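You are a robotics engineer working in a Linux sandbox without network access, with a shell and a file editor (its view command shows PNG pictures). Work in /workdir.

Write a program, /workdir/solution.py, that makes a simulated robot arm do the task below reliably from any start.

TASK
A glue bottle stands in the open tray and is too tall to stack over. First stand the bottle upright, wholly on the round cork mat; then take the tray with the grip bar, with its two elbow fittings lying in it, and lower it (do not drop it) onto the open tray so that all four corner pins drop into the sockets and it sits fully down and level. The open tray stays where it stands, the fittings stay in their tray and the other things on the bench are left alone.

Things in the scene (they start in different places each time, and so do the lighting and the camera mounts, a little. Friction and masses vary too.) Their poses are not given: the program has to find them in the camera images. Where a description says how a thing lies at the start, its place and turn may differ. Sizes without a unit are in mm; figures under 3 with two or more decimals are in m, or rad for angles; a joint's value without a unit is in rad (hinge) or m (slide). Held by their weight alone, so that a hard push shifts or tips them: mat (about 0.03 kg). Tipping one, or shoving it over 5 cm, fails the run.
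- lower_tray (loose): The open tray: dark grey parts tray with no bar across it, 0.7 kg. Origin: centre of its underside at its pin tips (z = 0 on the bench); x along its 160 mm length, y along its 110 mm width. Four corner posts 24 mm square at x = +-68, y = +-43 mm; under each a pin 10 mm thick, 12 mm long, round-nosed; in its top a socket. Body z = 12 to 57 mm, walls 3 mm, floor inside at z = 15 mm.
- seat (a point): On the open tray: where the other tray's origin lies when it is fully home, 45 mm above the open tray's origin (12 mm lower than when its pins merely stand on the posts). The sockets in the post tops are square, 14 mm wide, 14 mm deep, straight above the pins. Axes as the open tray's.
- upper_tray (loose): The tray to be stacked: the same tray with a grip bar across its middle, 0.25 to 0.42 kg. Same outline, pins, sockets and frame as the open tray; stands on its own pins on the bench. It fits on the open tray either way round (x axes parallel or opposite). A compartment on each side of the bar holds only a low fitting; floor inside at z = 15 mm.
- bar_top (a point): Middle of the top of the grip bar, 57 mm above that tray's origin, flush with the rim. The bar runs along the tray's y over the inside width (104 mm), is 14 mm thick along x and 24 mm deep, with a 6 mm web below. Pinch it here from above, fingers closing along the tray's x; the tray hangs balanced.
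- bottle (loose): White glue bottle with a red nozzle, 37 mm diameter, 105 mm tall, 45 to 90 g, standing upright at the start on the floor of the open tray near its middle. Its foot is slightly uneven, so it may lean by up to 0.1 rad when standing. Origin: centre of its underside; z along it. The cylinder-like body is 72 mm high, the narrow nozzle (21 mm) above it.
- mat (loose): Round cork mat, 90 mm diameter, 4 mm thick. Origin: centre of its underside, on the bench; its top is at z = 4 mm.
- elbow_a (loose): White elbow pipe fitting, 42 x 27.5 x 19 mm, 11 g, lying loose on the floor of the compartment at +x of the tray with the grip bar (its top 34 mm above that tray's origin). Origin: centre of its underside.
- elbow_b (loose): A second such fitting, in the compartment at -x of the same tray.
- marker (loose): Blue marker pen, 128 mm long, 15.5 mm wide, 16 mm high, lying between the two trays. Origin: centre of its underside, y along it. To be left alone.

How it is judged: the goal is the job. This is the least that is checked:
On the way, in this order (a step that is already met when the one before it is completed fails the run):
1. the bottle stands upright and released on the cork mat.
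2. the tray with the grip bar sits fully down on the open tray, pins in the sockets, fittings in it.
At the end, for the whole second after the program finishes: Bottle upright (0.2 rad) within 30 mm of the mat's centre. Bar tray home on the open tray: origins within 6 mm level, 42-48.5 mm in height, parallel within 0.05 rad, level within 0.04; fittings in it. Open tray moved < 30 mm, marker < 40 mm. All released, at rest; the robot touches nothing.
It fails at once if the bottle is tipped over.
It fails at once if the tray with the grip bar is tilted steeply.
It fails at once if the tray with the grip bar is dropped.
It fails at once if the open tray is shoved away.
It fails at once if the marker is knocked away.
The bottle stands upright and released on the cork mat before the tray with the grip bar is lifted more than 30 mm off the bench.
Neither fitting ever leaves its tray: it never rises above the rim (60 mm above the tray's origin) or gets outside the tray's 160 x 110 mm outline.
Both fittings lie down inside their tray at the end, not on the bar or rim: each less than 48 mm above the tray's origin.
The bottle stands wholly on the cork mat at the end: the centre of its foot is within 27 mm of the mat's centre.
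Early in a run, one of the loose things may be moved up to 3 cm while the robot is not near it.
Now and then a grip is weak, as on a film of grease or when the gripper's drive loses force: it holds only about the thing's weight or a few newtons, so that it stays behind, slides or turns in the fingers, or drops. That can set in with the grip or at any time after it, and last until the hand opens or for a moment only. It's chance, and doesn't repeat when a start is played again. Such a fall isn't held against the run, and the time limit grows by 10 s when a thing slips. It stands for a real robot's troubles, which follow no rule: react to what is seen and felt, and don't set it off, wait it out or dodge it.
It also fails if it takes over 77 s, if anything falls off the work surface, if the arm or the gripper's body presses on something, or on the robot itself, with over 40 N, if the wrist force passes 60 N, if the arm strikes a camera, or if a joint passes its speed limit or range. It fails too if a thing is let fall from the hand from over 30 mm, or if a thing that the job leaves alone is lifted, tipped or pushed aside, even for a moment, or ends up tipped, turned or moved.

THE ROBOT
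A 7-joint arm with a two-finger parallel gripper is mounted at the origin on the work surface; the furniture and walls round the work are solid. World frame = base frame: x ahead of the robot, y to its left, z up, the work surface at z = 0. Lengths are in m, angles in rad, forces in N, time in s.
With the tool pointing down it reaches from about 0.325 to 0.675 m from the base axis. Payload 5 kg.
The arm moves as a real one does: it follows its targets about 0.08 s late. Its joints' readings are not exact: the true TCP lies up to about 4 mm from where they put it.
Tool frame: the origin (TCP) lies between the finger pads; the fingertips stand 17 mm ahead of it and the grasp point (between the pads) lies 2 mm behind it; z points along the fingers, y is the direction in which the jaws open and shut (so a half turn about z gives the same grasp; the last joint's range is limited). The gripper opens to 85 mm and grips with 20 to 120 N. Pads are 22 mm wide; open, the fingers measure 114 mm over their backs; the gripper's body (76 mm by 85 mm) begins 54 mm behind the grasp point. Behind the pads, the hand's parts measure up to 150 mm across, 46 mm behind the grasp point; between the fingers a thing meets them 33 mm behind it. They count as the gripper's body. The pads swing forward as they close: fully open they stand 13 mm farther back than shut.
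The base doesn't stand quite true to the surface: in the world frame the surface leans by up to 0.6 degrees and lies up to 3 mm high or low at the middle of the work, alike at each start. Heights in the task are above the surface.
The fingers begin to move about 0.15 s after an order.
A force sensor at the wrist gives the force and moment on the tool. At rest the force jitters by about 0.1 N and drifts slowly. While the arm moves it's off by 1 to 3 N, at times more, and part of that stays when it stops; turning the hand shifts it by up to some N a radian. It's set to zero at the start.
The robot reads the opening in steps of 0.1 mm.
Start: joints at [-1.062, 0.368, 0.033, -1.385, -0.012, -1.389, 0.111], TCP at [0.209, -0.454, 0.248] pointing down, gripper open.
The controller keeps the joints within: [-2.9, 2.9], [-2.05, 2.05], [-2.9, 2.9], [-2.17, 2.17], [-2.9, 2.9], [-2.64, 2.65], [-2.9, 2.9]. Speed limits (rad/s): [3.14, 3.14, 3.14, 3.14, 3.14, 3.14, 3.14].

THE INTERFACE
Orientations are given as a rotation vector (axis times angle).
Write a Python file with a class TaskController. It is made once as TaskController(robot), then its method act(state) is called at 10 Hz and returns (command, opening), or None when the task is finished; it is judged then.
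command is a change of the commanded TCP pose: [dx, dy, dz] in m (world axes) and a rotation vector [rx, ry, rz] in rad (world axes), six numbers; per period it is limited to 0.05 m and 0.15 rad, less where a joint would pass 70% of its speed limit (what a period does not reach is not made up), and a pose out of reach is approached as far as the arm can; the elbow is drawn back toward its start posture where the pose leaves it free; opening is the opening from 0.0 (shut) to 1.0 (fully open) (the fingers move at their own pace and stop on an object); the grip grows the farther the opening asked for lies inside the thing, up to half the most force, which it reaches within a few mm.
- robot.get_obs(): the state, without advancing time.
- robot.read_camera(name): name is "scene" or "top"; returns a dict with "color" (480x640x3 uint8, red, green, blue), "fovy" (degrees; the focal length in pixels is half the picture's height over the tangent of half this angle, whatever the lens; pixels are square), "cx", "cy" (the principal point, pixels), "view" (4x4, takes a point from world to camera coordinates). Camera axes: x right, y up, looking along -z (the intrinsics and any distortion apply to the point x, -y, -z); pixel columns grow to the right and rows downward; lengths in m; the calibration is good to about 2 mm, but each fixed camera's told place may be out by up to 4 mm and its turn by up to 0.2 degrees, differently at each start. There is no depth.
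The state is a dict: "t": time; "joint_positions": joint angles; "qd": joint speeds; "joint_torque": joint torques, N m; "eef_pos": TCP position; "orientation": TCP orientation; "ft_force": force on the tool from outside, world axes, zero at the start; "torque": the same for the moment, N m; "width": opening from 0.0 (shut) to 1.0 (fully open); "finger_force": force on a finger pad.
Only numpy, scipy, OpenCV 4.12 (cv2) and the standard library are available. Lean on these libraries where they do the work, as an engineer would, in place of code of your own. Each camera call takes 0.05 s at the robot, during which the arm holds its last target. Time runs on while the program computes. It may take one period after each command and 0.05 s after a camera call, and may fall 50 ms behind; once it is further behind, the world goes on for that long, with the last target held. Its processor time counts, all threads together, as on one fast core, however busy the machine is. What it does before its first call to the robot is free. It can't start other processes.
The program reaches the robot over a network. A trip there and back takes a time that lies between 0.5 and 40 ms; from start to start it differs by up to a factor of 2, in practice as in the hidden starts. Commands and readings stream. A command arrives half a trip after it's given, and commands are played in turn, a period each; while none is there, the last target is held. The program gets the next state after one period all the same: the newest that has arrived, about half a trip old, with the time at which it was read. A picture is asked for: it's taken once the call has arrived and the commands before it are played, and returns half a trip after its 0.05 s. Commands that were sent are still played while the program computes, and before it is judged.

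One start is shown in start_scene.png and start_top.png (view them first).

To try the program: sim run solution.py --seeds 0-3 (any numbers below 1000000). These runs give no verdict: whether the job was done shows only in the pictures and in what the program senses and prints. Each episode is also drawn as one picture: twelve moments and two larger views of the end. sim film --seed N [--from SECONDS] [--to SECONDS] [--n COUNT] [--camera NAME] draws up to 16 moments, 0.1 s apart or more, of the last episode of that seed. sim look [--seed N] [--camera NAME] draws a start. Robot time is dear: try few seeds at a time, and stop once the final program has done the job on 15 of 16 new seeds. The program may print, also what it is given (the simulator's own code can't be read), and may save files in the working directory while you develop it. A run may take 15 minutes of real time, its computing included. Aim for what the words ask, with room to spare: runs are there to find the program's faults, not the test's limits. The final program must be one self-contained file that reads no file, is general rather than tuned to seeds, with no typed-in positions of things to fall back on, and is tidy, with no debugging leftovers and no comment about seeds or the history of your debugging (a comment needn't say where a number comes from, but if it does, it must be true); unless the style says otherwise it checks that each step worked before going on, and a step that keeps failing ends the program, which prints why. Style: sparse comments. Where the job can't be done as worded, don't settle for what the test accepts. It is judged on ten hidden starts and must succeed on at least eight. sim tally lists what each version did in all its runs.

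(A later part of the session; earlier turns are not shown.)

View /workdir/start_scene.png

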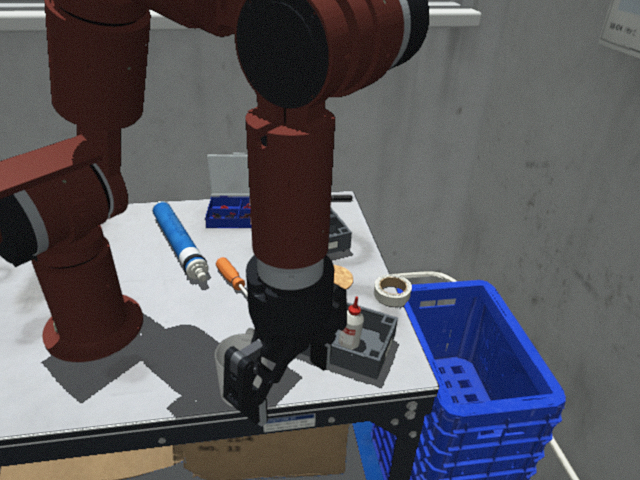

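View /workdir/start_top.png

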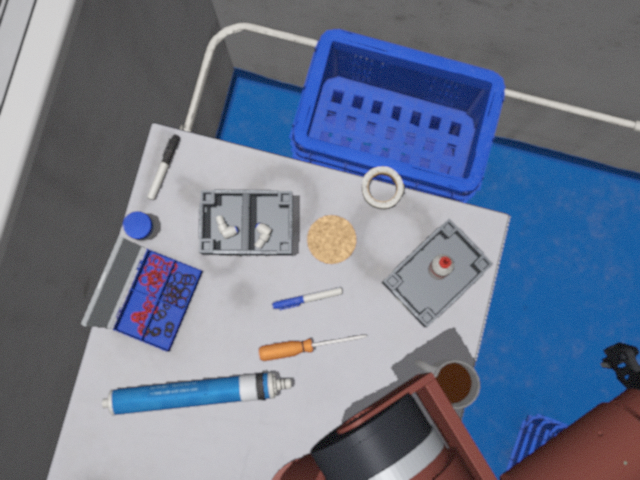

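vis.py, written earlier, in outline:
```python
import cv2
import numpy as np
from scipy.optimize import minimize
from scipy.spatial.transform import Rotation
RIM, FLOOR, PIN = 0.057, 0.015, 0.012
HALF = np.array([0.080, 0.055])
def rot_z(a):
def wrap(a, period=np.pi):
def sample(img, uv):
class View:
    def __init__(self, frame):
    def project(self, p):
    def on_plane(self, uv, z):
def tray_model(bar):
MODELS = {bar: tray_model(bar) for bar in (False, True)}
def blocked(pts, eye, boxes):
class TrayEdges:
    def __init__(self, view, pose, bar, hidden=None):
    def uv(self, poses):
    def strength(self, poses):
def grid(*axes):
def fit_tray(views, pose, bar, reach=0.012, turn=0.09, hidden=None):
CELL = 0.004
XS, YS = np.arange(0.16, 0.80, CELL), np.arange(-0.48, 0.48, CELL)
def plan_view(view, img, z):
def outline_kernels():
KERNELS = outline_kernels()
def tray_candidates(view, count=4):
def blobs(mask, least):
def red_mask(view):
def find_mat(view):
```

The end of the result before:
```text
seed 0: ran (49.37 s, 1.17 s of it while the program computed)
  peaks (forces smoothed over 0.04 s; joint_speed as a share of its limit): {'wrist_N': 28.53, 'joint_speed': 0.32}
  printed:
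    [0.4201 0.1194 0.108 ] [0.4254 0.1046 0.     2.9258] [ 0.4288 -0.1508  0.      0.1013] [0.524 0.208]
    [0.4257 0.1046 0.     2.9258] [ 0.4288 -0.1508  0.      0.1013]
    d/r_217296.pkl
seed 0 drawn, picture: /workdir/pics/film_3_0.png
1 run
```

View /workdir/pics/film_3_0.png

```bash
cd /workdir; cat > pl.py <<'E'
import pickle,sys,numpy as np
np.set_printoptions(precision=2,suppress=True,linewidth=200,floatmode='fixed')
log,ims=pickle.load(open(sys.argv[1],'rb'))
phs=sys.argv[2].split(',')
for ph,st,p,op in log:
    if ph in phs or phs==['all']: print(ph,'%.2f'%st['t'],'cmd',p*1000,'err',(st['eef_pos']-p)*1000,'F',st['ft_force'],'T',st['torque']*100,'w %.1f ff %.1f'%(st['width']*85,st['finger_force']))
E
python3 pl.py d/r_217296.pkl close,lift,carry,place,open,touchbar,closebar,insert,rel
cat > mont.py <<'E'
import pickle,sys,numpy as np,cv2
from vis import *
log,ims=pickle.load(open(sys.argv[1],'rb'))
cam=sys.argv[2]; tags=sys.argv[3].split(','); h=int(sys.argv[4]); k=int(sys.argv[5]); out=[]
for tag,c,f,st in ims:
    if c==cam and tag in tags:
        v=View(f); u=v.project(st['eef_pos'])
        im=cv2.getRectSubPix(v.rgb,(2*h,2*h),(round(u[0])+.5,round(u[1])+.5))
        im=cv2.resize(im[...,::-1],None,fx=k,fy=k,interpolation=cv2.INTER_CUBIC)
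        im=(255*(im/255)**0.7).astype(np.uint8)
        cv2.putText(im,tag,(5,20),0,.7,(0,255,255),2); out.append(im)
while len(out)%3: out.append(out[0]*0)
cv2.imwrite(sys.argv[6],np.vstack([np.hstack(out[i:i+3]) for i in range(0,len(out),3)]))
E
python3 mont.py d/r_217296.pkl top overbottle,closed,overmat,onmat,overbar,barlifted,high,hover,in 90 3 z.png;python3 mont.py d/r_217296.pkl scene atbottle,closed,lifted,onmat,left,barlifted,high,hover,in 55 5 z2.png
```

View /workdir/z.png

View /workdir/z2.png

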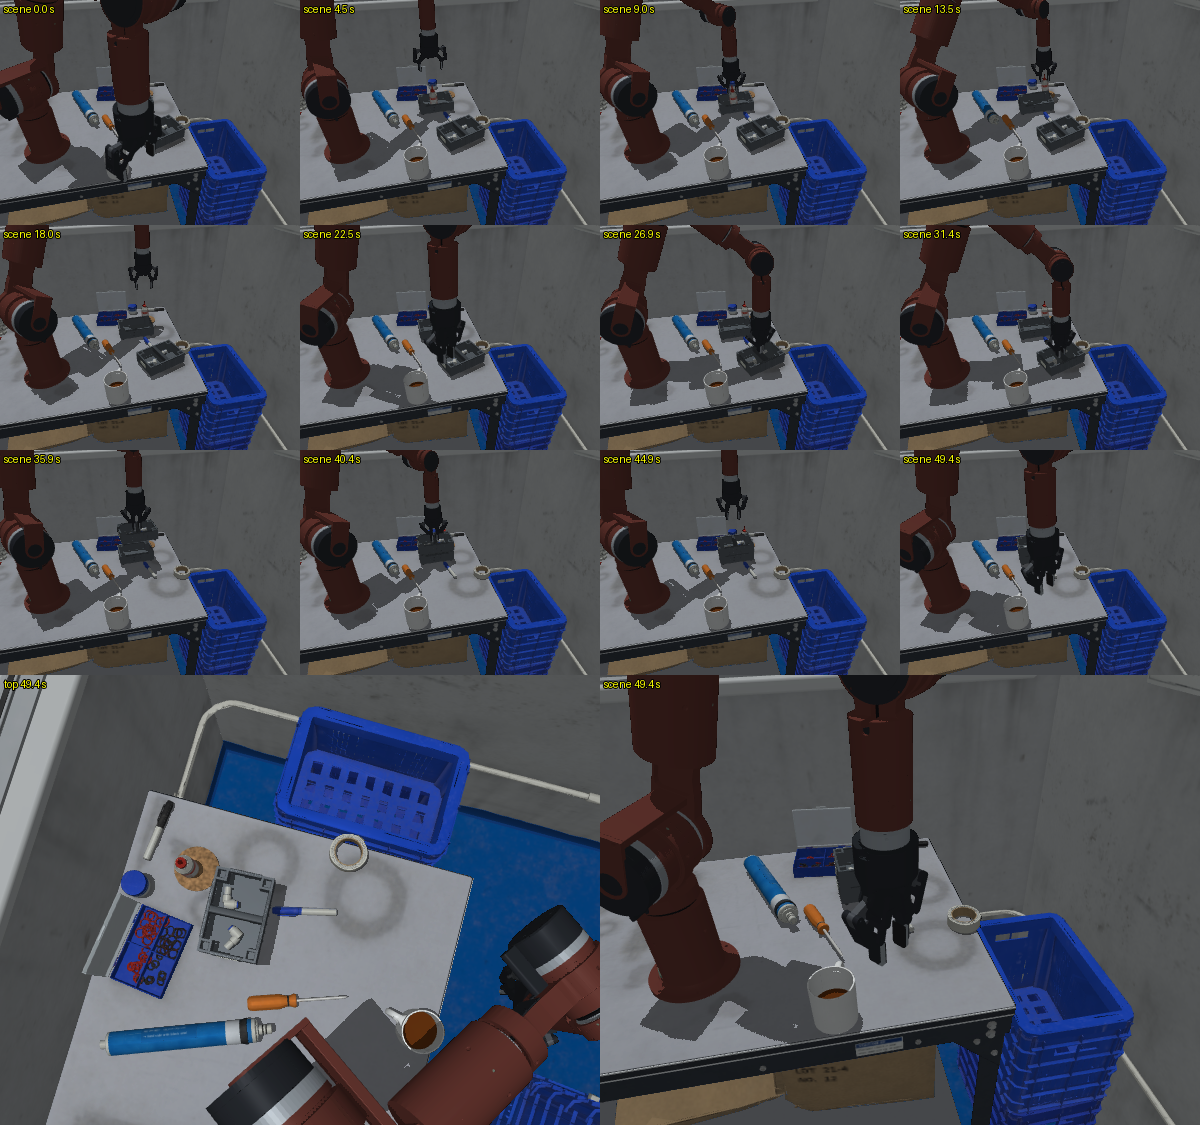

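```text
close 7.94 cmd [420.06 119.41  88.00] err [-0.21 -0.28  0.02] F [-0.44 -0.79  0.13] T [-2.11  1.16 -0.15] w 85.0 ff 0.0
close 8.04 cmd [420.06 119.41  88.00] err [-0.12 -0.20  0.06] F [-0.51 -0.77 -0.12] T [-1.96  0.67  0.62] w 81.5 ff 0.0
close 8.14 cmd [420.06 119.41  88.00] err [ 0.07 -0.09  0.14] F [-0.50 -0.84  0.17] T [-1.41  1.91  0.31] w 68.3 ff 0.0
close 8.24 cmd [420.06 119.41  88.00] err [ 0.17 -0.06  0.17] F [-0.50 -0.84  0.12] T [-2.55  1.04  1.26] w 53.9 ff 0.0
close 8.34 cmd [420.06 119.41  88.00] err [ 0.21 -0.03  0.18] F [-0.57 -0.83  0.24] T [-2.99  1.73  2.27] w 38.6 ff 0.0
close 8.44 cmd [420.06 119.41  88.00] err [ 1.05 -0.08  0.70] F [ 0.49 -1.18  2.37] T [ -7.81 -23.96   1.78] w 28.5 ff 53.3
close 8.54 cmd [420.06 119.41  88.00] err [ 0.91 -0.03  0.63] F [ 2.05 -1.36  5.23] T [-14.57 -58.69   1.95] w 28.5 ff 54.2
close 8.64 cmd [420.06 119.41  88.00] err [ 0.89 -0.04  0.61] F [ 1.91 -1.41  5.52] T [-13.72 -56.99   0.76] w 28.5 ff 54.3
close 8.74 cmd [420.06 119.41  88.00] err [ 0.91 -0.02  0.60] F [ 1.84 -1.41  5.73] T [-14.39 -54.89   1.65] w 28.5 ff 54.3
close 8.84 cmd [420.06 119.41  88.00] err [ 0.93 -0.01  0.60] F [ 1.79 -1.36  5.76] T [-12.98 -52.00   1.60] w 28.5 ff 54.4
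close 8.94 cmd [420.06 119.41  88.00] err [0.95 0.01 0.60] F [ 1.75 -1.40  5.77] T [-14.12 -50.41   0.93] w 28.5 ff 54.4
close 9.04 cmd [420.06 119.41  88.00] err [0.96 0.02 0.59] F [ 1.58 -1.37  5.92] T [-13.88 -48.17   1.78] w 28.5 ff 54.4
lift 9.27 cmd [420.06 119.41  91.09] err [ 0.94  0.03 -2.39] F [ 1.20 -1.18  2.04] T [ -9.74 -30.11   0.59] w 28.5 ff 53.3
lift 9.37 cmd [420.06 119.41  99.25] err [-1.19 -0.35 -9.07] F [-0.69 -0.87 -2.00] T [-2.15  3.98  1.16] w 28.5 ff 52.8
lift 9.47 cmd [420.06 119.41 110.78] err [ -1.24  -0.48 -12.40] F [-0.46 -1.28 -1.36] T [-3.98  0.85  0.60] w 28.5 ff 52.8
lift 9.57 cmd [420.06 119.41 124.00] err [ -0.41  -0.21 -13.17] F [-0.24 -1.08 -0.97] T [-2.05  0.46  1.92] w 28.5 ff 52.8
lift 9.67 cmd [420.06 119.41 137.22] err [ -0.15  -0.09 -13.08] F [-0.39 -1.27 -0.48] T [-2.86  1.77  0.87] w 28.5 ff 52.8
lift 9.77 cmd [420.06 119.41 148.75] err [ -0.01  -0.03 -11.55] F [-0.70 -0.65 -0.67] T [-2.47  1.06  0.35] w 28.5 ff 52.8
lift 9.87 cmd [420.06 119.41 156.91] err [ 0.20  0.04 -8.37] F [-0.77 -0.97 -0.76] T [-2.77  1.62  1.12] w 28.5 ff 52.8
lift 9.97 cmd [420.06 119.41 160.00] err [ 0.38  0.08 -3.46] F [-1.16 -0.81 -0.73] T [-3.02  1.88  0.43] w 28.5 ff 52.8
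lift 10.07 cmd [420.06 119.41 160.00] err [ 0.32  0.04 -0.27] F [-0.55 -0.75 -0.62] T [-2.62  1.43  1.00] w 28.5 ff 52.8
lift 10.17 cmd [420.06 119.41 160.00] err [ 0.03 -0.08 -0.04] F [-0.64 -0.69 -0.91] T [-1.86  2.13  0.66] w 28.5 ff 52.8
lift 10.27 cmd [420.06 119.41 160.00] err [-0.16 -0.18  0.01] F [-0.55 -0.78 -1.01] T [-2.25  0.63  0.41] w 28.5 ff 52.8
lift 10.37 cmd [420.06 119.41 160.00] err [-0.19 -0.20  0.14] F [-0.59 -0.94 -0.94] T [-3.75  2.12  0.83] w 28.5 ff 52.8
lift 10.47 cmd [420.06 119.41 160.00] err [ 0.00 -0.13  0.41] F [-0.35 -0.69 -0.83] T [-1.65 -0.65  0.81] w 28.5 ff 52.8
carry 10.70 cmd [423.62 122.45 160.00] err [-3.11 -2.80  0.95] F [-0.72 -1.20 -0.55] T [-4.00  4.91  1.13] w 28.5 ff 52.8
carry 10.80 cmd [433.18 130.59 160.00] err [-8.72 -8.51  1.18] F [-1.81 -2.42 -0.76] T [-10.12   8.84   0.36] w 28.5 ff 52.8
carry 10.90 cmd [447.01 142.38 160.00] err [-12.93 -11.82   0.99] F [-0.63 -1.84 -0.97] T [-7.06  4.87  1.08] w 28.5 ff 52.8
carry 11.00 cmd [463.40 156.35 160.00] err [-15.50 -13.19   1.06] F [-0.86 -1.34 -1.19] T [-4.64  4.60  0.27] w 28.5 ff 52.8
carry 11.10 cmd [480.66 171.06 160.00] err [-16.14 -14.10   1.27] F [-0.71 -1.82 -1.11] T [-4.69  2.46  1.71] w 28.5 ff 52.8
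carry 11.20 cmd [497.05 185.03 160.00] err [-15.22 -13.43   1.50] F [-1.26 -0.29 -1.23] T [-2.79  1.44  1.04] w 28.5 ff 52.8
carry 11.30 cmd [510.88 196.82 160.00] err [-12.64 -11.38   1.78] F [-0.75 -1.26 -0.45] T [-0.90 -0.76  1.41] w 28.5 ff 52.8
carry 11.40 cmd [520.44 204.96 160.00] err [-8.42 -7.95  2.11] F [-0.08 -0.90 -1.06] T [ 0.96 -3.05  1.50] w 28.5 ff 52.8
carry 11.50 cmd [524.00 208.00 160.00] err [-2.53 -3.14  2.48] F [ 0.06 -0.56 -1.51] T [ 0.72 -2.69  1.60] w 28.5 ff 52.8
carry 11.60 cmd [524.00 208.00 160.00] err [ 0.80 -0.17  2.03] F [-0.27 -0.56 -0.63] T [ 0.17 -2.22  1.12] w 28.5 ff 52.8
carry 11.70 cmd [524.00 208.00 160.00] err [ 0.56 -0.05  1.29] F [-0.68 -1.03 -0.83] T [-3.03  3.13  1.20] w 28.5 ff 52.8
carry 11.80 cmd [524.00 208.00 160.00] err [0.55 0.02 1.14] F [-0.49 -0.93 -0.68] T [-2.51  1.93  0.58] w 28.5 ff 52.8
place 12.03 cmd [524.00 208.00 156.99] err [ 0.22 -0.05  3.36] F [-0.32 -1.13 -0.59] T [-2.12 -1.80  1.24] w 28.5 ff 52.8
place 12.13 cmd [524.00 208.00 149.06] err [-0.45  0.13  7.61] F [-0.52 -1.07 -0.30] T [-3.23  1.59  1.04] w 28.5 ff 52.8
place 12.23 cmd [524.00 208.00 137.85] err [-0.40  1.28 10.40] F [-0.55 -0.81 -0.02] T [-3.06  2.53  1.09] w 28.5 ff 52.8
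place 12.33 cmd [524.00 208.00 125.00] err [-0.63  1.35 11.61] F [-0.46 -0.58 -0.16] T [-2.61  1.10  0.34] w 28.5 ff 52.8
place 12.43 cmd [524.00 208.00 112.15] err [-0.54  0.62 11.59] F [-0.78 -0.66 -0.47] T [-1.34  0.76  1.38] w 28.5 ff 52.8
place 12.53 cmd [524.00 208.00 100.94] err [-0.52  0.29 10.16] F [-0.67  0.01 -0.63] T [-1.14  1.40  0.90] w 28.5 ff 52.8
place 12.63 cmd [524.00 208.00  93.01] err [-0.42  0.00  7.32] F [-0.86 -0.64 -0.79] T [-2.66  1.74  1.27] w 28.5 ff 52.8
place 12.73 cmd [524.00 208.00  90.00] err [-0.33 -0.20  3.02] F [-0.69 -1.02 -1.17] T [-2.28  1.40  0.26] w 28.5 ff 52.8
place 12.83 cmd [524.00 208.00  90.00] err [-0.12 -0.31  0.28] F [-0.57 -0.84 -0.86] T [-2.96  2.21  0.99] w 28.5 ff 52.8
place 12.93 cmd [524.00 208.00  90.00] err [ 0.06 -0.41  0.18] F [-0.54 -0.87 -0.60] T [-2.17  1.73  0.83] w 28.5 ff 52.8
place 13.03 cmd [524.00 208.00  90.00] err [ 0.10 -0.52  0.20] F [-0.46 -0.93 -0.62] T [-3.09  0.50  0.51] w 28.5 ff 52.8
place 13.13 cmd [524.00 208.00  90.00] err [ 0.13 -0.61  0.23] F [-0.51 -0.87 -0.51] T [-2.19  1.70  0.80] w 28.5 ff 52.8
place 13.23 cmd [524.00 208.00  89.20] err [ 0.21 -0.68  0.99] F [-0.61 -0.93 -0.65] T [-3.14  2.64  0.96] w 28.5 ff 52.8
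place 13.33 cmd [524.00 208.00  88.40] err [ 0.40 -0.34  1.17] F [-0.66 -0.93 -0.71] T [-2.74  1.88  1.76] w 28.5 ff 52.8
place 13.43 cmd [524.00 208.00  87.60] err [ 0.60 -0.06  1.31] F [-0.77 -0.73 -0.47] T [-2.07  2.29  0.49] w 28.5 ff 52.8
place 13.53 cmd [524.00 208.00  86.80] err [ 0.44 -0.08  1.19] F [-0.68 -0.60 -0.80] T [-2.09  2.47  1.62] w 28.5 ff 52.8
place 13.63 cmd [524.00 208.00  86.00] err [ 0.22 -0.12  1.05] F [-0.64 -0.93 -0.78] T [-3.08  1.91  1.06] w 28.5 ff 52.8
place 13.73 cmd [524.00 208.00  85.20] err [ 0.15 -0.12  1.00] F [-0.49 -0.85 -0.65] T [-2.80  1.12  0.29] w 28.5 ff 52.8
place 13.83 cmd [524.00 208.00  84.40] err [ 0.12 -0.12  0.98] F [-0.70 -0.99 -0.67] T [-1.77  1.94  1.36] w 28.5 ff 52.8
place 13.93 cmd [524.00 208.00  83.60] err [ 0.08 -0.12  0.97] F [-0.68 -0.83 -0.56] T [-2.19  1.83  0.61] w 28.5 ff 52.8
place 14.03 cmd [524.00 208.00  82.80] err [ 0.07 -0.12  0.96] F [-0.69 -0.70 -0.59] T [-2.41  1.67  1.07] w 28.5 ff 52.8
place 14.13 cmd [524.00 208.00  82.00] err [ 0.05 -0.12  0.95] F [-0.57 -0.77 -0.61] T [-2.50  2.76  0.46] w 28.5 ff 52.8
place 14.23 cmd [524.00 208.00  81.20] err [ 0.05 -0.12  0.94] F [-0.66 -0.86 -0.60] T [-1.70  2.06  1.94] w 28.5 ff 52.8
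place 14.33 cmd [524.00 208.00  80.40] err [ 0.04 -0.12  0.94] F [-0.56 -0.86 -0.61] T [-3.26  1.88  0.97] w 28.5 ff 52.8
place 14.43 cmd [524.00 208.00  79.60] err [ 0.04 -0.11  0.94] F [-0.54 -1.00 -0.89] T [-3.45  1.65  1.54] w 28.5 ff 52.8
place 14.53 cmd [524.00 208.00  78.80] err [ 0.04 -0.12  0.94] F [-0.42 -0.87 -0.50] T [-1.92  1.11  0.50] w 28.5 ff 52.8
place 14.63 cmd [524.00 208.00  78.00] err [ 0.04 -0.12  0.94] F [-0.56 -1.10 -0.77] T [-2.84  1.11  0.77] w 28.5 ff 52.8
place 14.73 cmd [524.00 208.00  77.20] err [ 0.04 -0.11  0.94] F [-0.55 -0.93 -0.70] T [-2.44  1.48  0.21] w 28.5 ff 52.8
place 14.83 cmd [524.00 208.00  76.40] err [ 0.08 -0.13  1.04] F [-1.37 -1.00  5.95] T [-3.19 19.34  1.20] w 28.5 ff 55.0
place 14.93 cmd [524.00 208.00  76.40] err [ 0.26 -0.07  0.97] F [-2.55 -0.91  9.25] T [ 0.97 53.08  0.34] w 28.5 ff 56.0
place 15.03 cmd [524.00 208.00  76.40] err [ 0.27 -0.07  0.98] F [-2.66 -0.89  8.79] T [ 1.74 55.33  1.10] w 28.5 ff 55.8
place 15.13 cmd [524.00 208.00  76.40] err [ 0.26 -0.03  0.98] F [-2.48 -0.92  8.84] T [-1.27 48.05  2.08] w 28.5 ff 55.9
place 15.23 cmd [524.00 208.00  76.40] err [ 0.25 -0.03  0.98] F [-2.36 -1.14  8.48] T [-0.31 47.63  1.17] w 28.5 ff 55.8
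open 15.47 cmd [524.00 208.00  76.40] err [ 0.23 -0.05  0.99] F [-2.28 -1.01  8.18] T [-1.16 45.20  2.04] w 28.5 ff 55.7
open 15.57 cmd [524.00 208.00  76.40] err [ 0.24 -0.03  0.77] F [-0.54 -1.06  0.15] T [-3.75  2.65  0.33] w 32.0 ff 0.0
open 15.67 cmd [524.00 208.00  76.40] err [ 0.09 -0.11  0.21] F [-0.37 -0.90  0.11] T [-3.49  1.71  1.26] w 46.6 ff 0.0
open 15.77 cmd [524.00 208.00  76.40] err [ 0.07 -0.19  0.11] F [-0.36 -0.92  0.27] T [-2.24  0.99  0.20] w 59.2 ff 0.0
open 15.87 cmd [524.00 208.00  76.40] err [ 0.07 -0.25  0.11] F [-0.34 -0.92  0.17] T [-3.58  0.88  0.49] w 59.5 ff 0.0
open 15.97 cmd [524.00 208.00  76.40] err [-0.00 -0.11  0.11] F [-0.38 -0.74  0.09] T [-1.93  1.11  1.23] w 59.5 ff 0.0
open 16.07 cmd [524.00 208.00  76.40] err [-0.03 -0.07  0.12] F [-0.35 -0.88  0.06] T [-1.46  1.07  0.89] w 59.5 ff 0.0
open 16.17 cmd [524.00 208.00  76.40] err [-0.04 -0.09  0.12] F [-0.40 -0.81  0.15] T [-2.22  1.14  1.94] w 59.5 ff 0.0
touchbar 25.33 cmd [ 428.75 -150.85   84.00] err [-0.12 -0.44  0.42] F [ 0.02  0.12 -0.03] T [ 1.24 -0.95  0.40] w 0.0 ff 0.0
touchbar 25.43 cmd [ 428.75 -150.85   84.00] err [ 0.12 -0.20  0.17] F [0.22 0.16 0.29] T [ 1.35 -1.64  0.48] w 0.0 ff 0.0
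touchbar 25.53 cmd [ 428.75 -150.85   84.00] err [ 0.15  0.10 -0.08] F [0.15 0.04 0.35] T [ 0.49 -2.47 -0.35] w 0.0 ff 0.0
touchbar 25.63 cmd [ 428.75 -150.85   84.00] err [-0.01  0.42 -0.40] F [ 0.16 -0.04  0.25] T [-0.00 -1.57  0.27] w 0.0 ff 0.0
touchbar 25.73 cmd [ 428.75 -150.85   83.20] err [-0.05  0.70  0.08] F [0.01 0.10 0.51] T [ 0.91 -1.85  0.24] w 0.0 ff 0.0
touchbar 25.83 cmd [ 428.75 -150.85   82.40] err [0.06 0.64 0.45] F [ 0.26 -0.00  0.43] T [ 0.77 -0.77  1.29] w 0.0 ff 0.0
touchbar 25.93 cmd [ 428.75 -150.85   81.60] err [0.08 0.28 0.83] F [ 0.22 -0.05  0.34] T [ 0.25 -0.86  0.86] w 0.0 ff 0.0
touchbar 26.03 cmd [ 428.75 -150.85   80.80] err [0.21 0.12 1.22] F [0.21 0.01 0.45] T [ 0.68 -0.84  0.99] w 0.0 ff 0.0
touchbar 26.13 cmd [ 428.75 -150.85   80.00] err [0.35 0.00 1.61] F [0.18 0.04 0.18] T [ 0.80 -1.05 -0.20] w 0.0 ff 0.0
touchbar 26.23 cmd [ 428.75 -150.85   79.20] err [ 0.32 -0.06  1.56] F [ 0.12 -0.03  0.18] T [ 0.59 -1.16  0.29] w 0.0 ff 0.0
touchbar 26.33 cmd [ 428.75 -150.85   78.40] err [ 0.21 -0.08  1.33] F [ 0.24 -0.04  0.20] T [0.39 0.52 0.30] w 0.0 ff 0.0
touchbar 26.43 cmd [ 428.75 -150.85   77.60] err [ 0.13 -0.09  1.16] F [ 0.15 -0.15  0.17] T [ 0.25 -0.83 -0.08] w 0.0 ff 0.0
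touchbar 26.53 cmd [ 428.75 -150.85   76.80] err [ 0.09 -0.10  1.06] F [0.22 0.10 0.11] T [ 1.88 -1.12  0.30] w 0.0 ff 0.0
touchbar 26.63 cmd [ 428.75 -150.85   76.00] err [ 0.07 -0.11  1.00] F [0.07 0.17 0.09] T [-0.52 -1.02 -0.14] w 0.0 ff 0.0
touchbar 26.73 cmd [ 428.75 -150.85   75.20] err [ 0.05 -0.11  0.97] F [ 0.11 -0.07  0.12] T [ 1.18 -0.68  0.10] w 0.0 ff 0.0
touchbar 26.83 cmd [ 428.75 -150.85   74.40] err [ 0.04 -0.11  0.95] F [-0.01  0.01  0.22] T [-0.26 -0.72 -1.20] w 0.0 ff 0.0
touchbar 26.93 cmd [ 428.75 -150.85   73.60] err [ 0.04 -0.11  0.95] F [0.23 0.13 0.09] T [ 0.05 -0.57  0.21] w 0.0 ff 0.0
touchbar 27.03 cmd [ 428.75 -150.85   72.80] err [ 0.04 -0.11  0.94] F [ 0.19 -0.03  0.40] T [ 0.26 -0.45  0.16] w 0.0 ff 0.0
touchbar 27.13 cmd [ 428.75 -150.85   72.00] err [ 0.12 -0.20  1.29] F [-1.61  1.53 11.66] T [28.36 35.67 -0.70] w 0.0 ff 5.8
touchbar 27.23 cmd [ 428.75 -150.85   72.00] err [ 0.19 -0.24  1.10] F [-3.17  2.70 18.72] T [48.71 66.44  0.69] w 0.0 ff 9.3
touchbar 27.33 cmd [ 428.75 -150.85   72.00] err [ 0.21 -0.25  1.04] F [-3.70  3.06 21.10] T [56.31 77.54 -0.13] w 0.0 ff 10.5
touchbar 27.43 cmd [ 428.75 -150.85   72.00] err [ 0.23 -0.27  0.98] F [-4.05  3.38 23.64] T [62.37 87.09  1.20] w 0.0 ff 11.7
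touchbar 27.53 cmd [ 428.75 -150.85   72.00] err [ 0.25 -0.28  0.93] F [-4.53  3.76 26.03] T [70.02 96.19 -0.92] w 0.0 ff 12.9
touchbar 27.76 cmd [ 428.75 -150.85   74.83] err [ 0.27 -0.30 -1.96] F [-5.23  4.39 27.94] T [ 81.35 108.67  -0.02] w 0.0 ff 13.9
touchbar 27.86 cmd [ 428.75 -150.85   80.10] err [-0.17 -0.14 -6.59] F [ 1.33 -0.16  0.57] T [ -2.49 -18.15  -0.33] w 0.0 ff 0.3
touchbar 27.96 cmd [ 428.75 -150.85   82.93] err [-2.38  0.37 -6.30] F [-0.10  0.03 -0.15] T [1.09 1.98 0.02] w 0.0 ff 0.0
touchbar 28.06 cmd [ 428.75 -150.85   82.93] err [-1.16  0.06 -2.40] F [ 0.45 -0.06  0.54] T [-0.07 -1.54 -0.77] w 0.0 ff 0.0
touchbar 28.16 cmd [ 428.75 -150.85   82.93] err [-0.42 -0.06 -1.09] F [ 0.21  0.16 -0.07] T [ 0.69 -1.15 -0.07] w 3.5 ff 0.0
touchbar 28.26 cmd [ 428.75 -150.85   82.93] err [-0.36 -0.05 -0.63] F [-0.05  0.23 -0.19] T [0.47 0.24 0.09] w 18.2 ff 0.0
touchbar 28.36 cmd [ 428.75 -150.85   82.93] err [-0.25 -0.07 -0.31] F [0.19 0.19 0.14] T [ 0.86 -0.35  0.04] w 33.1 ff 0.0
touchbar 28.46 cmd [ 428.75 -150.85   82.93] err [-0.15 -0.09 -0.10] F [ 0.10  0.19 -0.15] T [ 1.09 -0.20 -0.81] w 38.2 ff 0.0
touchbar 28.56 cmd [ 428.75 -150.85   82.93] err [-0.06 -0.10  0.04] F [ 0.15  0.02 -0.08] T [ 1.42 -0.17 -0.94] w 38.3 ff 0.0
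touchbar 28.66 cmd [ 428.75 -150.85   82.93] err [ 0.03 -0.12  0.14] F [0.30 0.05 0.03] T [ 0.59 -1.70 -0.29] w 38.3 ff 0.0
closebar 30.96 cmd [ 428.75 -150.85   54.93] err [-0.10 -0.25  0.13] F [ 0.21 -0.02  0.41] T [ 1.40 -2.44  0.17] w 38.3 ff 0.0
closebar 31.06 cmd [ 428.75 -150.85   54.93] err [-0.09 -0.23  0.12] F [0.25 0.04 0.22] T [ 0.04 -1.31  1.75] w 34.7 ff 0.0
closebar 31.16 cmd [ 428.75 -150.85   54.93] err [ 0.02 -0.24  0.11] F [0.30 0.16 0.23] T [ 0.50 -2.25 -0.05] w 20.1 ff 0.0
closebar 31.26 cmd [ 428.75 -150.85   54.93] err [ 0.35 -0.22  0.11] F [2.29 1.14 7.13] T [ 21.03 -37.81   0.36] w 12.3 ff 58.5
closebar 31.36 cmd [ 428.75 -150.85   54.93] err [ 0.37 -0.19  0.11] F [2.54 0.48 7.10] T [  9.40 -43.67   0.66] w 12.3 ff 58.5
closebar 31.46 cmd [ 428.75 -150.85   54.93] err [ 0.38 -0.17  0.11] F [2.29 0.12 7.18] T [  2.86 -39.36  -0.05] w 12.3 ff 58.5
closebar 31.56 cmd [ 428.75 -150.85   54.93] err [ 0.39 -0.15  0.10] F [ 2.14 -0.25  7.37] T [ -6.09 -34.08  -0.15] w 12.3 ff 58.5
closebar 31.66 cmd [ 428.75 -150.85   54.93] err [ 0.39 -0.16  0.09] F [2.14 0.24 7.53] T [  4.33 -35.17   0.83] w 12.3 ff 58.6
closebar 31.76 cmd [ 428.75 -150.85   54.93] err [ 0.40 -0.18  0.09] F [1.98 0.32 7.95] T [  4.00 -32.99   0.65] w 12.3 ff 58.6
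closebar 31.86 cmd [ 428.75 -150.85   54.93] err [ 0.40 -0.17  0.08] F [1.99 0.20 8.23] T [  2.78 -32.30   0.85] w 12.3 ff 58.6
closebar 31.96 cmd [ 428.75 -150.85   54.93] err [ 0.41 -0.18  0.08] F [1.90 0.18 8.35] T [  1.45 -29.25   0.31] w 12.3 ff 58.7
closebar 32.06 cmd [ 428.75 -150.85   54.93] err [ 0.40 -0.17  0.07] F [1.74 0.18 8.67] T [  1.57 -27.99   0.14] w 12.3 ff 58.7
insert 38.08 cmd [425.65 104.60 120.93] err [-0.72 -0.45 -0.21] F [ 0.25  0.04 -3.17] T [ 0.34 -1.69  0.04] w 12.3 ff 58.5
insert 38.17 cmd [425.65 104.60 120.93] err [-0.38 -0.29 -0.02] F [ 0.33 -0.25 -3.17] T [ 0.65 -1.98  0.31] w 12.3 ff 58.5
insert 38.27 cmd [425.65 104.60 120.93] err [-0.17 -0.18  0.10] F [ 0.42 -0.18 -3.31] T [ 0.07 -1.75 -0.26] w 12.3 ff 58.5
insert 38.38 cmd [425.65 104.60 120.93] err [-0.08 -0.16  0.14] F [ 0.48 -0.27 -3.29] T [-0.12 -2.61  0.79] w 12.3 ff 58.5
insert 38.48 cmd [425.65 104.60 120.33] err [-0.05 -0.15  0.67] F [ 0.43 -0.19 -3.11] T [-1.35 -1.03 -0.27] w 12.3 ff 58.5
insert 38.58 cmd [425.65 104.60 119.73] err [ 0.15 -0.07  0.83] F [ 0.46 -0.08 -3.14] T [ 0.33 -2.37  1.33] w 12.3 ff 58.5
insert 38.67 cmd [425.65 104.60 119.13] err [0.34 0.00 0.94] F [ 0.35  0.06 -3.38] T [ 0.75 -1.63  0.30] w 12.3 ff 58.5
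insert 38.77 cmd [425.65 104.60 118.53] err [0.55 0.08 1.06] F [ 0.45 -0.06 -3.21] T [ 0.17 -2.31 -0.47] w 12.3 ff 58.5
insert 38.88 cmd [425.65 104.60 117.93] err [0.77 0.16 1.19] F [ 0.29 -0.02 -3.21] T [-0.63 -0.99 -0.05] w 12.3 ff 58.5
insert 38.98 cmd [425.65 104.60 117.33] err [0.99 0.24 1.32] F [ 0.42  0.06 -3.26] T [ 0.25 -1.45  0.79] w 12.3 ff 58.5
insert 39.08 cmd [425.65 104.60 116.73] err [1.08 0.27 1.36] F [ 0.42  0.21 -3.20] T [ 0.73 -2.40 -0.09] w 12.3 ff 58.5
insert 39.17 cmd [425.65 104.60 116.13] err [0.63 0.11 1.11] F [ 0.15  0.19 -3.28] T [ 0.98 -2.34  0.34] w 12.3 ff 58.5
insert 39.27 cmd [425.65 104.60 115.53] err [ 0.34 -0.01  0.93] F [ 0.29  0.03 -3.27] T [ 0.11 -1.55  0.39] w 12.3 ff 58.5
insert 39.38 cmd [425.65 104.60 114.93] err [ 0.23 -0.04  0.87] F [ 0.29  0.11 -3.09] T [ 0.92 -1.14  0.84] w 12.3 ff 58.5
insert 39.48 cmd [425.65 104.60 114.33] err [ 0.16 -0.07  0.83] F [ 0.19  0.12 -3.03] T [ 0.41 -1.61  0.40] w 12.3 ff 58.5
insert 39.58 cmd [425.65 104.60 113.73] err [ 0.11 -0.09  0.80] F [ 0.45  0.14 -3.32] T [ 0.33 -2.53 -0.04] w 12.3 ff 58.5
insert 39.67 cmd [425.65 104.60 113.13] err [ 0.08 -0.10  0.78] F [ 0.38  0.07 -3.00] T [ 0.70 -1.96 -0.59] w 12.3 ff 58.5
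insert 39.77 cmd [425.65 104.60 112.53] err [ 0.06 -0.11  0.77] F [ 0.26 -0.02 -3.04] T [ 0.92 -1.81 -0.61] w 12.3 ff 58.5
insert 39.88 cmd [425.65 104.60 111.93] err [ 0.05 -0.11  0.77] F [ 0.41  0.07 -3.15] T [ 1.03 -2.00 -0.54] w 12.3 ff 58.5
insert 39.98 cmd [425.65 104.60 111.33] err [ 0.05 -0.11  0.76] F [ 0.33  0.04 -3.24] T [ 0.62 -2.35  0.17] w 12.3 ff 58.5
insert 40.08 cmd [425.65 104.60 110.73] err [ 0.04 -0.11  0.76] F [ 0.10  0.05 -3.23] T [ 0.68 -0.63  0.49] w 12.3 ff 58.5
insert 40.17 cmd [425.65 104.60 110.13] err [ 0.04 -0.11  0.76] F [ 0.42  0.12 -3.08] T [ 0.70 -2.58 -0.48] w 12.3 ff 58.5
insert 40.27 cmd [425.65 104.60 109.53] err [ 0.04 -0.11  0.76] F [ 0.39  0.03 -3.04] T [ 0.11 -2.04  0.31] w 12.3 ff 58.5
insert 40.38 cmd [425.65 104.60 108.93] err [ 0.04 -0.12  0.76] F [ 0.28 -0.03 -3.18] T [ 0.21 -1.21  0.73] w 12.3 ff 58.5
insert 40.48 cmd [425.65 104.60 108.33] err [ 0.04 -0.11  0.76] F [ 0.33 -0.03 -3.14] T [ 1.10 -2.26 -0.16] w 12.3 ff 58.5
insert 40.58 cmd [425.65 104.60 107.73] err [ 0.04 -0.12  0.76] F [ 0.48  0.11 -3.06] T [-0.02 -1.93  0.34] w 12.3 ff 58.5
insert 40.67 cmd [425.65 104.60 107.13] err [ 0.04 -0.12  0.76] F [ 0.32 -0.04 -3.18] T [ 0.82 -2.27  0.16] w 12.3 ff 58.5
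insert 40.77 cmd [425.65 104.60 106.53] err [ 0.05 -0.10  0.76] F [ 0.33  0.18 -2.90] T [ 2.85 -2.89  0.90] w 12.3 ff 58.5
insert 40.88 cmd [425.65 104.60 105.93] err [ 0.08 -0.05  0.78] F [ 0.19  0.44 -2.55] T [ 9.88 -3.46  1.06] w 12.3 ff 58.6
insert 40.98 cmd [425.65 104.60 105.33] err [ 0.11 -0.01  0.80] F [ 0.41  0.55 -2.59] T [15.28 -4.21 -1.09] w 12.3 ff 58.6
insert 41.08 cmd [425.65 104.60 104.73] err [0.12 0.02 0.80] F [ 0.42  0.90 -2.49] T [22.10 -5.88  0.93] w 12.3 ff 58.6
insert 41.17 cmd [425.65 104.60 104.13] err [0.12 0.03 0.80] F [ 0.65  1.13 -2.30] T [26.59 -8.42 -0.82] w 12.3 ff 58.6
insert 41.27 cmd [425.65 104.60 103.53] err [0.11 0.02 0.79] F [ 0.74  1.31 -2.29] T [29.71 -7.46  0.69] w 12.3 ff 58.6
insert 41.38 cmd [425.65 104.60 102.93] err [0.11 0.01 0.79] F [ 0.61  1.44 -2.12] T [34.62 -9.74 -0.72] w 12.3 ff 58.6
insert 41.48 cmd [425.65 104.60 102.33] err [0.10 0.00 0.79] F [ 0.79  1.74 -2.16] T [37.52 -9.72  0.51] w 12.3 ff 58.6
insert 41.58 cmd [425.65 104.60 101.73] err [ 0.10 -0.01  0.79] F [ 0.66  1.75 -1.98] T [ 40.32 -10.07  -1.13] w 12.3 ff 58.7
insert 41.67 cmd [425.65 104.60 101.13] err [ 0.09 -0.02  0.78] F [ 0.70  1.85 -1.95] T [ 44.91 -10.18   0.10] w 12.3 ff 58.7
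insert 41.77 cmd [425.65 104.60 100.53] err [ 0.09 -0.03  0.78] F [ 0.66  2.00 -1.87] T [ 45.95 -11.29  -0.87] w 12.3 ff 58.7
insert 41.88 cmd [425.65 104.60  99.93] err [ 0.08 -0.03  0.78] F [ 0.83  2.06 -1.70] T [ 47.23 -12.18  -2.55] w 12.3 ff 58.7
insert 41.98 cmd [425.65 104.60  99.33] err [ 0.08 -0.04  0.78] F [ 0.94  2.08 -1.75] T [ 48.27 -11.67  -0.61] w 12.3 ff 58.7
insert 42.08 cmd [425.65 104.60  98.73] err [ 0.08 -0.05  0.78] F [ 0.89  2.38 -1.69] T [ 50.67 -11.77  -1.19] w 12.3 ff 58.7
insert 42.17 cmd [425.65 104.60  98.13] err [ 0.07 -0.06  0.77] F [ 1.06  2.22 -1.65] T [ 52.61 -13.22  -1.88] w 12.3 ff 58.7
insert 42.27 cmd [425.65 104.60  97.53] err [ 0.05 -0.06  0.83] F [-0.15  2.57  3.80] T [60.78 -0.50 -0.62] w 12.3 ff 59.3
insert 42.38 cmd [425.65 104.60  96.93] err [ 0.15 -0.02  1.24] F [-2.55  2.76 12.05] T [63.56 48.88 -2.04] w 12.3 ff 60.4
insert 42.48 cmd [425.65 104.60  96.93] err [ 0.21 -0.00  1.13] F [-3.86  2.82 16.77] T [63.74 76.16 -1.11] w 12.3 ff 61.0
insert 42.58 cmd [425.65 104.60  96.93] err [0.22 0.00 1.12] F [-3.80  2.90 16.79] T [64.21 74.93 -1.11] w 12.3 ff 61.0
insert 42.67 cmd [425.65 104.60  96.93] err [ 0.21 -0.00  1.12] F [-3.60  3.04 17.14] T [65.66 70.44 -2.18] w 12.3 ff 61.1
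insert 42.77 cmd [425.65 104.60  96.93] err [ 0.20 -0.01  1.11] F [-3.37  2.99 17.44] T [68.00 66.36 -2.10] w 12.3 ff 61.1
rel 43.01 cmd [425.65 104.60  96.93] err [ 0.18 -0.02  1.10] F [-3.37  3.21 17.84] T [70.46 64.15 -2.40] w 12.3 ff 61.1
rel 43.11 cmd [425.65 104.60  96.93] err [ 0.19 -0.09  0.89] F [0.54 0.17 0.31] T [-0.16 -2.88  0.15] w 15.9 ff 0.0
rel 43.21 cmd [425.65 104.60  96.93] err [-0.06 -0.46  0.25] F [ 0.31 -0.03  0.31] T [ 0.67 -1.03  0.55] w 30.6 ff 0.0
rel 43.31 cmd [425.65 104.60  96.93] err [-0.11 -0.61  0.12] F [ 0.50 -0.30  0.33] T [-0.67 -2.34  0.94] w 38.2 ff 0.0
rel 43.41 cmd [425.65 104.60  96.93] err [-0.17 -0.53  0.09] F [0.32 0.14 0.11] T [-0.62 -2.53  0.56] w 38.3 ff 0.0
rel 43.51 cmd [425.65 104.60  96.93] err [-0.29 -0.34  0.05] F [0.29 0.13 0.19] T [ 1.30 -2.11  0.58] w 38.3 ff 0.0
rel 43.61 cmd [425.65 104.60  96.93] err [-0.24 -0.29  0.04] F [ 0.28 -0.02  0.27] T [ 1.41 -1.22  0.09] w 38.3 ff 0.0
rel 43.71 cmd [425.65 104.60  96.93] err [-0.27 -0.27  0.02] F [0.38 0.06 0.22] T [ 1.58 -1.13 -0.28] w 38.3 ff 0.0
rel 43.93 cmd [425.65 104.60 102.22] err [-0.34 -0.28 -5.26] F [ 0.63  0.11 -0.02] T [ 1.07 -3.71 -0.07] w 38.3 ff 0.0
rel 44.03 cmd [425.65 104.60 116.16] err [ -1.93  -0.67 -14.96] F [ 0.20 -0.32 -0.84] T [-0.22 -0.35  0.33] w 38.3 ff 0.0
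rel 44.13 cmd [425.65 104.60 135.87] err [ -1.75  -0.07 -20.40] F [ 0.31  0.51 -0.50] T [ 1.25 -1.53  0.08] w 38.3 ff 0.0
rel 44.23 cmd [425.65 104.60 158.47] err [ -1.57   0.76 -23.33] F [ 1.07  0.12 -0.09] T [-0.86 -1.47 -0.32] w 38.3 ff 0.0
rel 44.33 cmd [425.65 104.60 181.06] err [ -1.40   1.03 -23.55] F [-0.71 -0.07 -0.71] T [-0.68 -1.73 -0.48] w 38.3 ff 0.0
rel 44.43 cmd [425.65 104.60 200.77] err [ -1.00   0.83 -20.83] F [-0.09  1.16  0.09] T [-0.99 -1.12 -0.28] w 38.3 ff 0.0
rel 44.53 cmd [425.65 104.60 214.71] err [ -0.67   0.70 -15.33] F [0.73 0.17 0.89] T [-0.24 -1.44  0.24] w 38.3 ff 0.0
rel 44.63 cmd [425.65 104.60 220.00] err [-0.39  1.33 -7.13] F [ 0.82 -0.67  0.61] T [-0.07 -0.78 -0.28] w 38.3 ff 0.0
rel 44.73 cmd [425.14 103.09 220.07] err [ 0.27  2.53 -1.47] F [0.35 0.08 0.29] T [ 1.73 -2.25  0.86] w 38.3 ff 0.0
rel 44.83 cmd [423.67  98.68 220.25] err [ 1.91  4.94 -0.18] F [0.46 0.42 0.04] T [ 1.97 -3.01 -0.33] w 38.3 ff 0.0
rel 44.93 cmd [421.29  91.59 220.56] err [2.69 7.96 0.07] F [ 0.84  0.70 -0.24] T [ 1.55 -2.07 -0.49] w 38.3 ff 0.0
rel 45.03 cmd [418.09  82.02 220.97] err [ 2.48 10.24 -0.31] F [0.60 0.68 0.81] T [ 3.69 -1.58  0.59] w 38.3 ff 0.0
rel 45.13 cmd [414.12  70.19 221.48] err [ 2.85 11.48 -0.36] F [-0.22 -0.02  0.74] T [ 3.22 -2.79  0.46] w 38.3 ff 0.0
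rel 45.23 cmd [409.46  56.28 222.08] err [ 3.73 13.08 -0.33] F [-0.16 -0.07  0.30] T [ 2.17 -1.55  0.11] w 38.3 ff 0.0
rel 45.33 cmd [404.18  40.52 222.76] err [ 4.43 14.47 -0.35] F [ 0.77  0.70 -0.26] T [ 2.56 -1.88  0.55] w 38.3 ff 0.0
rel 45.43 cmd [398.35  23.11 223.51] err [ 5.02 15.68 -0.38] F [ 0.12 -0.13 -0.18] T [ 2.88 -2.28 -0.05] w 38.3 ff 0.0
rel 45.53 cmd [392.03   4.25 224.32] err [ 5.52 16.72 -0.40] F [-0.15 -0.17 -0.06] T [ 2.86 -1.73 -0.11] w 38.3 ff 0.0
rel 45.63 cmd [385.30 -15.85 225.19] err [ 5.92 17.60 -0.42] F [ 0.45  0.66 -0.03] T [ 2.30 -1.74  1.09] w 38.3 ff 0.0
rel 45.73 cmd [378.22 -36.98 226.09] err [ 6.22 18.61 -0.49] F [0.15 0.62 0.04] T [ 2.94 -2.65  0.29] w 38.3 ff 0.0
rel 45.83 cmd [370.86 -58.94 227.04] err [ 6.66 19.45 -0.55] F [ 0.85 -0.23  0.15] T [ 3.77 -2.36  0.60] w 38.3 ff 0.0
rel 45.93 cmd [363.30 -81.52 228.01] err [ 7.25 20.04 -0.60] F [-0.28  0.44 -0.18] T [ 3.03 -1.36 -0.21] w 38.3 ff 0.0
rel 46.03 cmd [ 355.60 -104.50  229.00] err [ 7.89 20.39 -0.64] F [ 0.86 -0.08 -0.38] T [ 1.29 -2.59  0.81] w 38.3 ff 0.0
rel 46.13 cmd [ 347.83 -127.70  230.00] err [ 7.27 20.69 -1.04] F [0.38 0.42 0.39] T [ 1.76 -2.70  0.34] w 38.3 ff 0.0
rel 46.23 cmd [ 340.05 -150.90  231.00] err [ 5.96 21.05 -0.98] F [-0.01  0.13  0.52] T [2.91 0.83 0.29] w 38.3 ff 0.0
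rel 46.33 cmd [ 332.35 -173.88  231.99] err [ 6.00 20.97 -0.32] F [ 0.19  0.11 -1.26] T [ 1.42 -1.79  0.37] w 38.3 ff 0.0
rel 46.43 cmd [ 324.79 -196.46  232.96] err [ 5.95 20.71 -0.14] F [ 0.90  1.12 -0.72] T [ 2.03 -1.00  0.21] w 38.3 ff 0.0
rel 46.53 cmd [ 317.43 -218.42  233.91] err [ 5.73 20.28 -0.09] F [0.24 0.62 0.01] T [ 0.43 -0.61 -0.42] w 38.3 ff 0.0
rel 46.63 cmd [ 310.35 -239.55  234.81] err [ 5.48 19.64 -0.02] F [0.75 0.31 0.06] T [ 0.67 -0.33  0.52] w 38.3 ff 0.0
rel 46.73 cmd [ 303.62 -259.65  235.68] err [ 5.16 18.79  0.07] F [-1.08  0.81  0.59] T [1.08 0.17 0.20] w 38.3 ff 0.0
rel 46.83 cmd [ 297.30 -278.51  236.49] err [ 4.80 17.73  0.18] F [-0.38  0.21  0.24] T [ 0.12 -1.99  0.13] w 38.3 ff 0.0
rel 46.93 cmd [ 291.47 -295.92  237.24] err [ 3.87 16.07  0.36] F [0.37 1.03 0.07] T [ 0.86 -1.29  0.19] w 38.3 ff 0.0
rel 47.03 cmd [ 286.19 -311.68  237.92] err [ 2.12 13.71  0.69] F [-0.41 -0.17  0.10] T [ 0.94  1.20 -0.02] w 38.3 ff 0.0
rel 47.13 cmd [ 281.53 -325.59  238.52] err [ 1.37 11.98  0.87] F [-0.19  0.06  0.57] T [-0.11 -0.79  0.05] w 38.3 ff 0.0
rel 47.23 cmd [ 277.56 -337.42  239.03] err [ 0.71 10.13  1.03] F [ 0.35  0.42 -0.23] T [-0.14 -0.48  0.44] w 38.3 ff 0.0
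rel 47.33 cmd [ 274.36 -346.99  239.44] err [-0.04  8.05  1.21] F [0.48 0.15 0.15] T [-0.25  0.80  0.55] w 38.3 ff 0.0
rel 47.43 cmd [ 271.98 -354.08  239.75] err [-0.78  5.81  1.36] F [0.16 0.05 0.28] T [-0.53  0.88  1.16] w 38.3 ff 0.0
rel 47.53 cmd [ 270.51 -358.49  239.93] err [-0.77  3.62  1.20] F [-0.01 -0.21 -0.19] T [-1.18 -0.03  0.50] w 38.3 ff 0.0
rel 47.63 cmd [ 270.00 -360.00  240.00] err [-0.52  1.26  0.94] F [-0.27 -0.10 -0.04] T [-1.90  0.59 -0.41] w 38.3 ff 0.0
rel 47.73 cmd [ 270.00 -360.00  240.00] err [-0.17  0.28  0.52] F [-0.37  0.27  0.20] T [1.58 1.85 0.08] w 38.3 ff 0.0
rel 47.83 cmd [ 270.00 -360.00  240.00] err [0.89 0.46 0.02] F [0.10 0.46 0.04] T [ 1.27 -0.29 -0.07] w 38.3 ff 0.0
rel 47.93 cmd [ 270.00 -360.00  240.00] err [ 1.18 -0.07 -0.26] F [0.28 0.39 0.23] T [ 1.23 -0.77  0.37] w 38.3 ff 0.0
```

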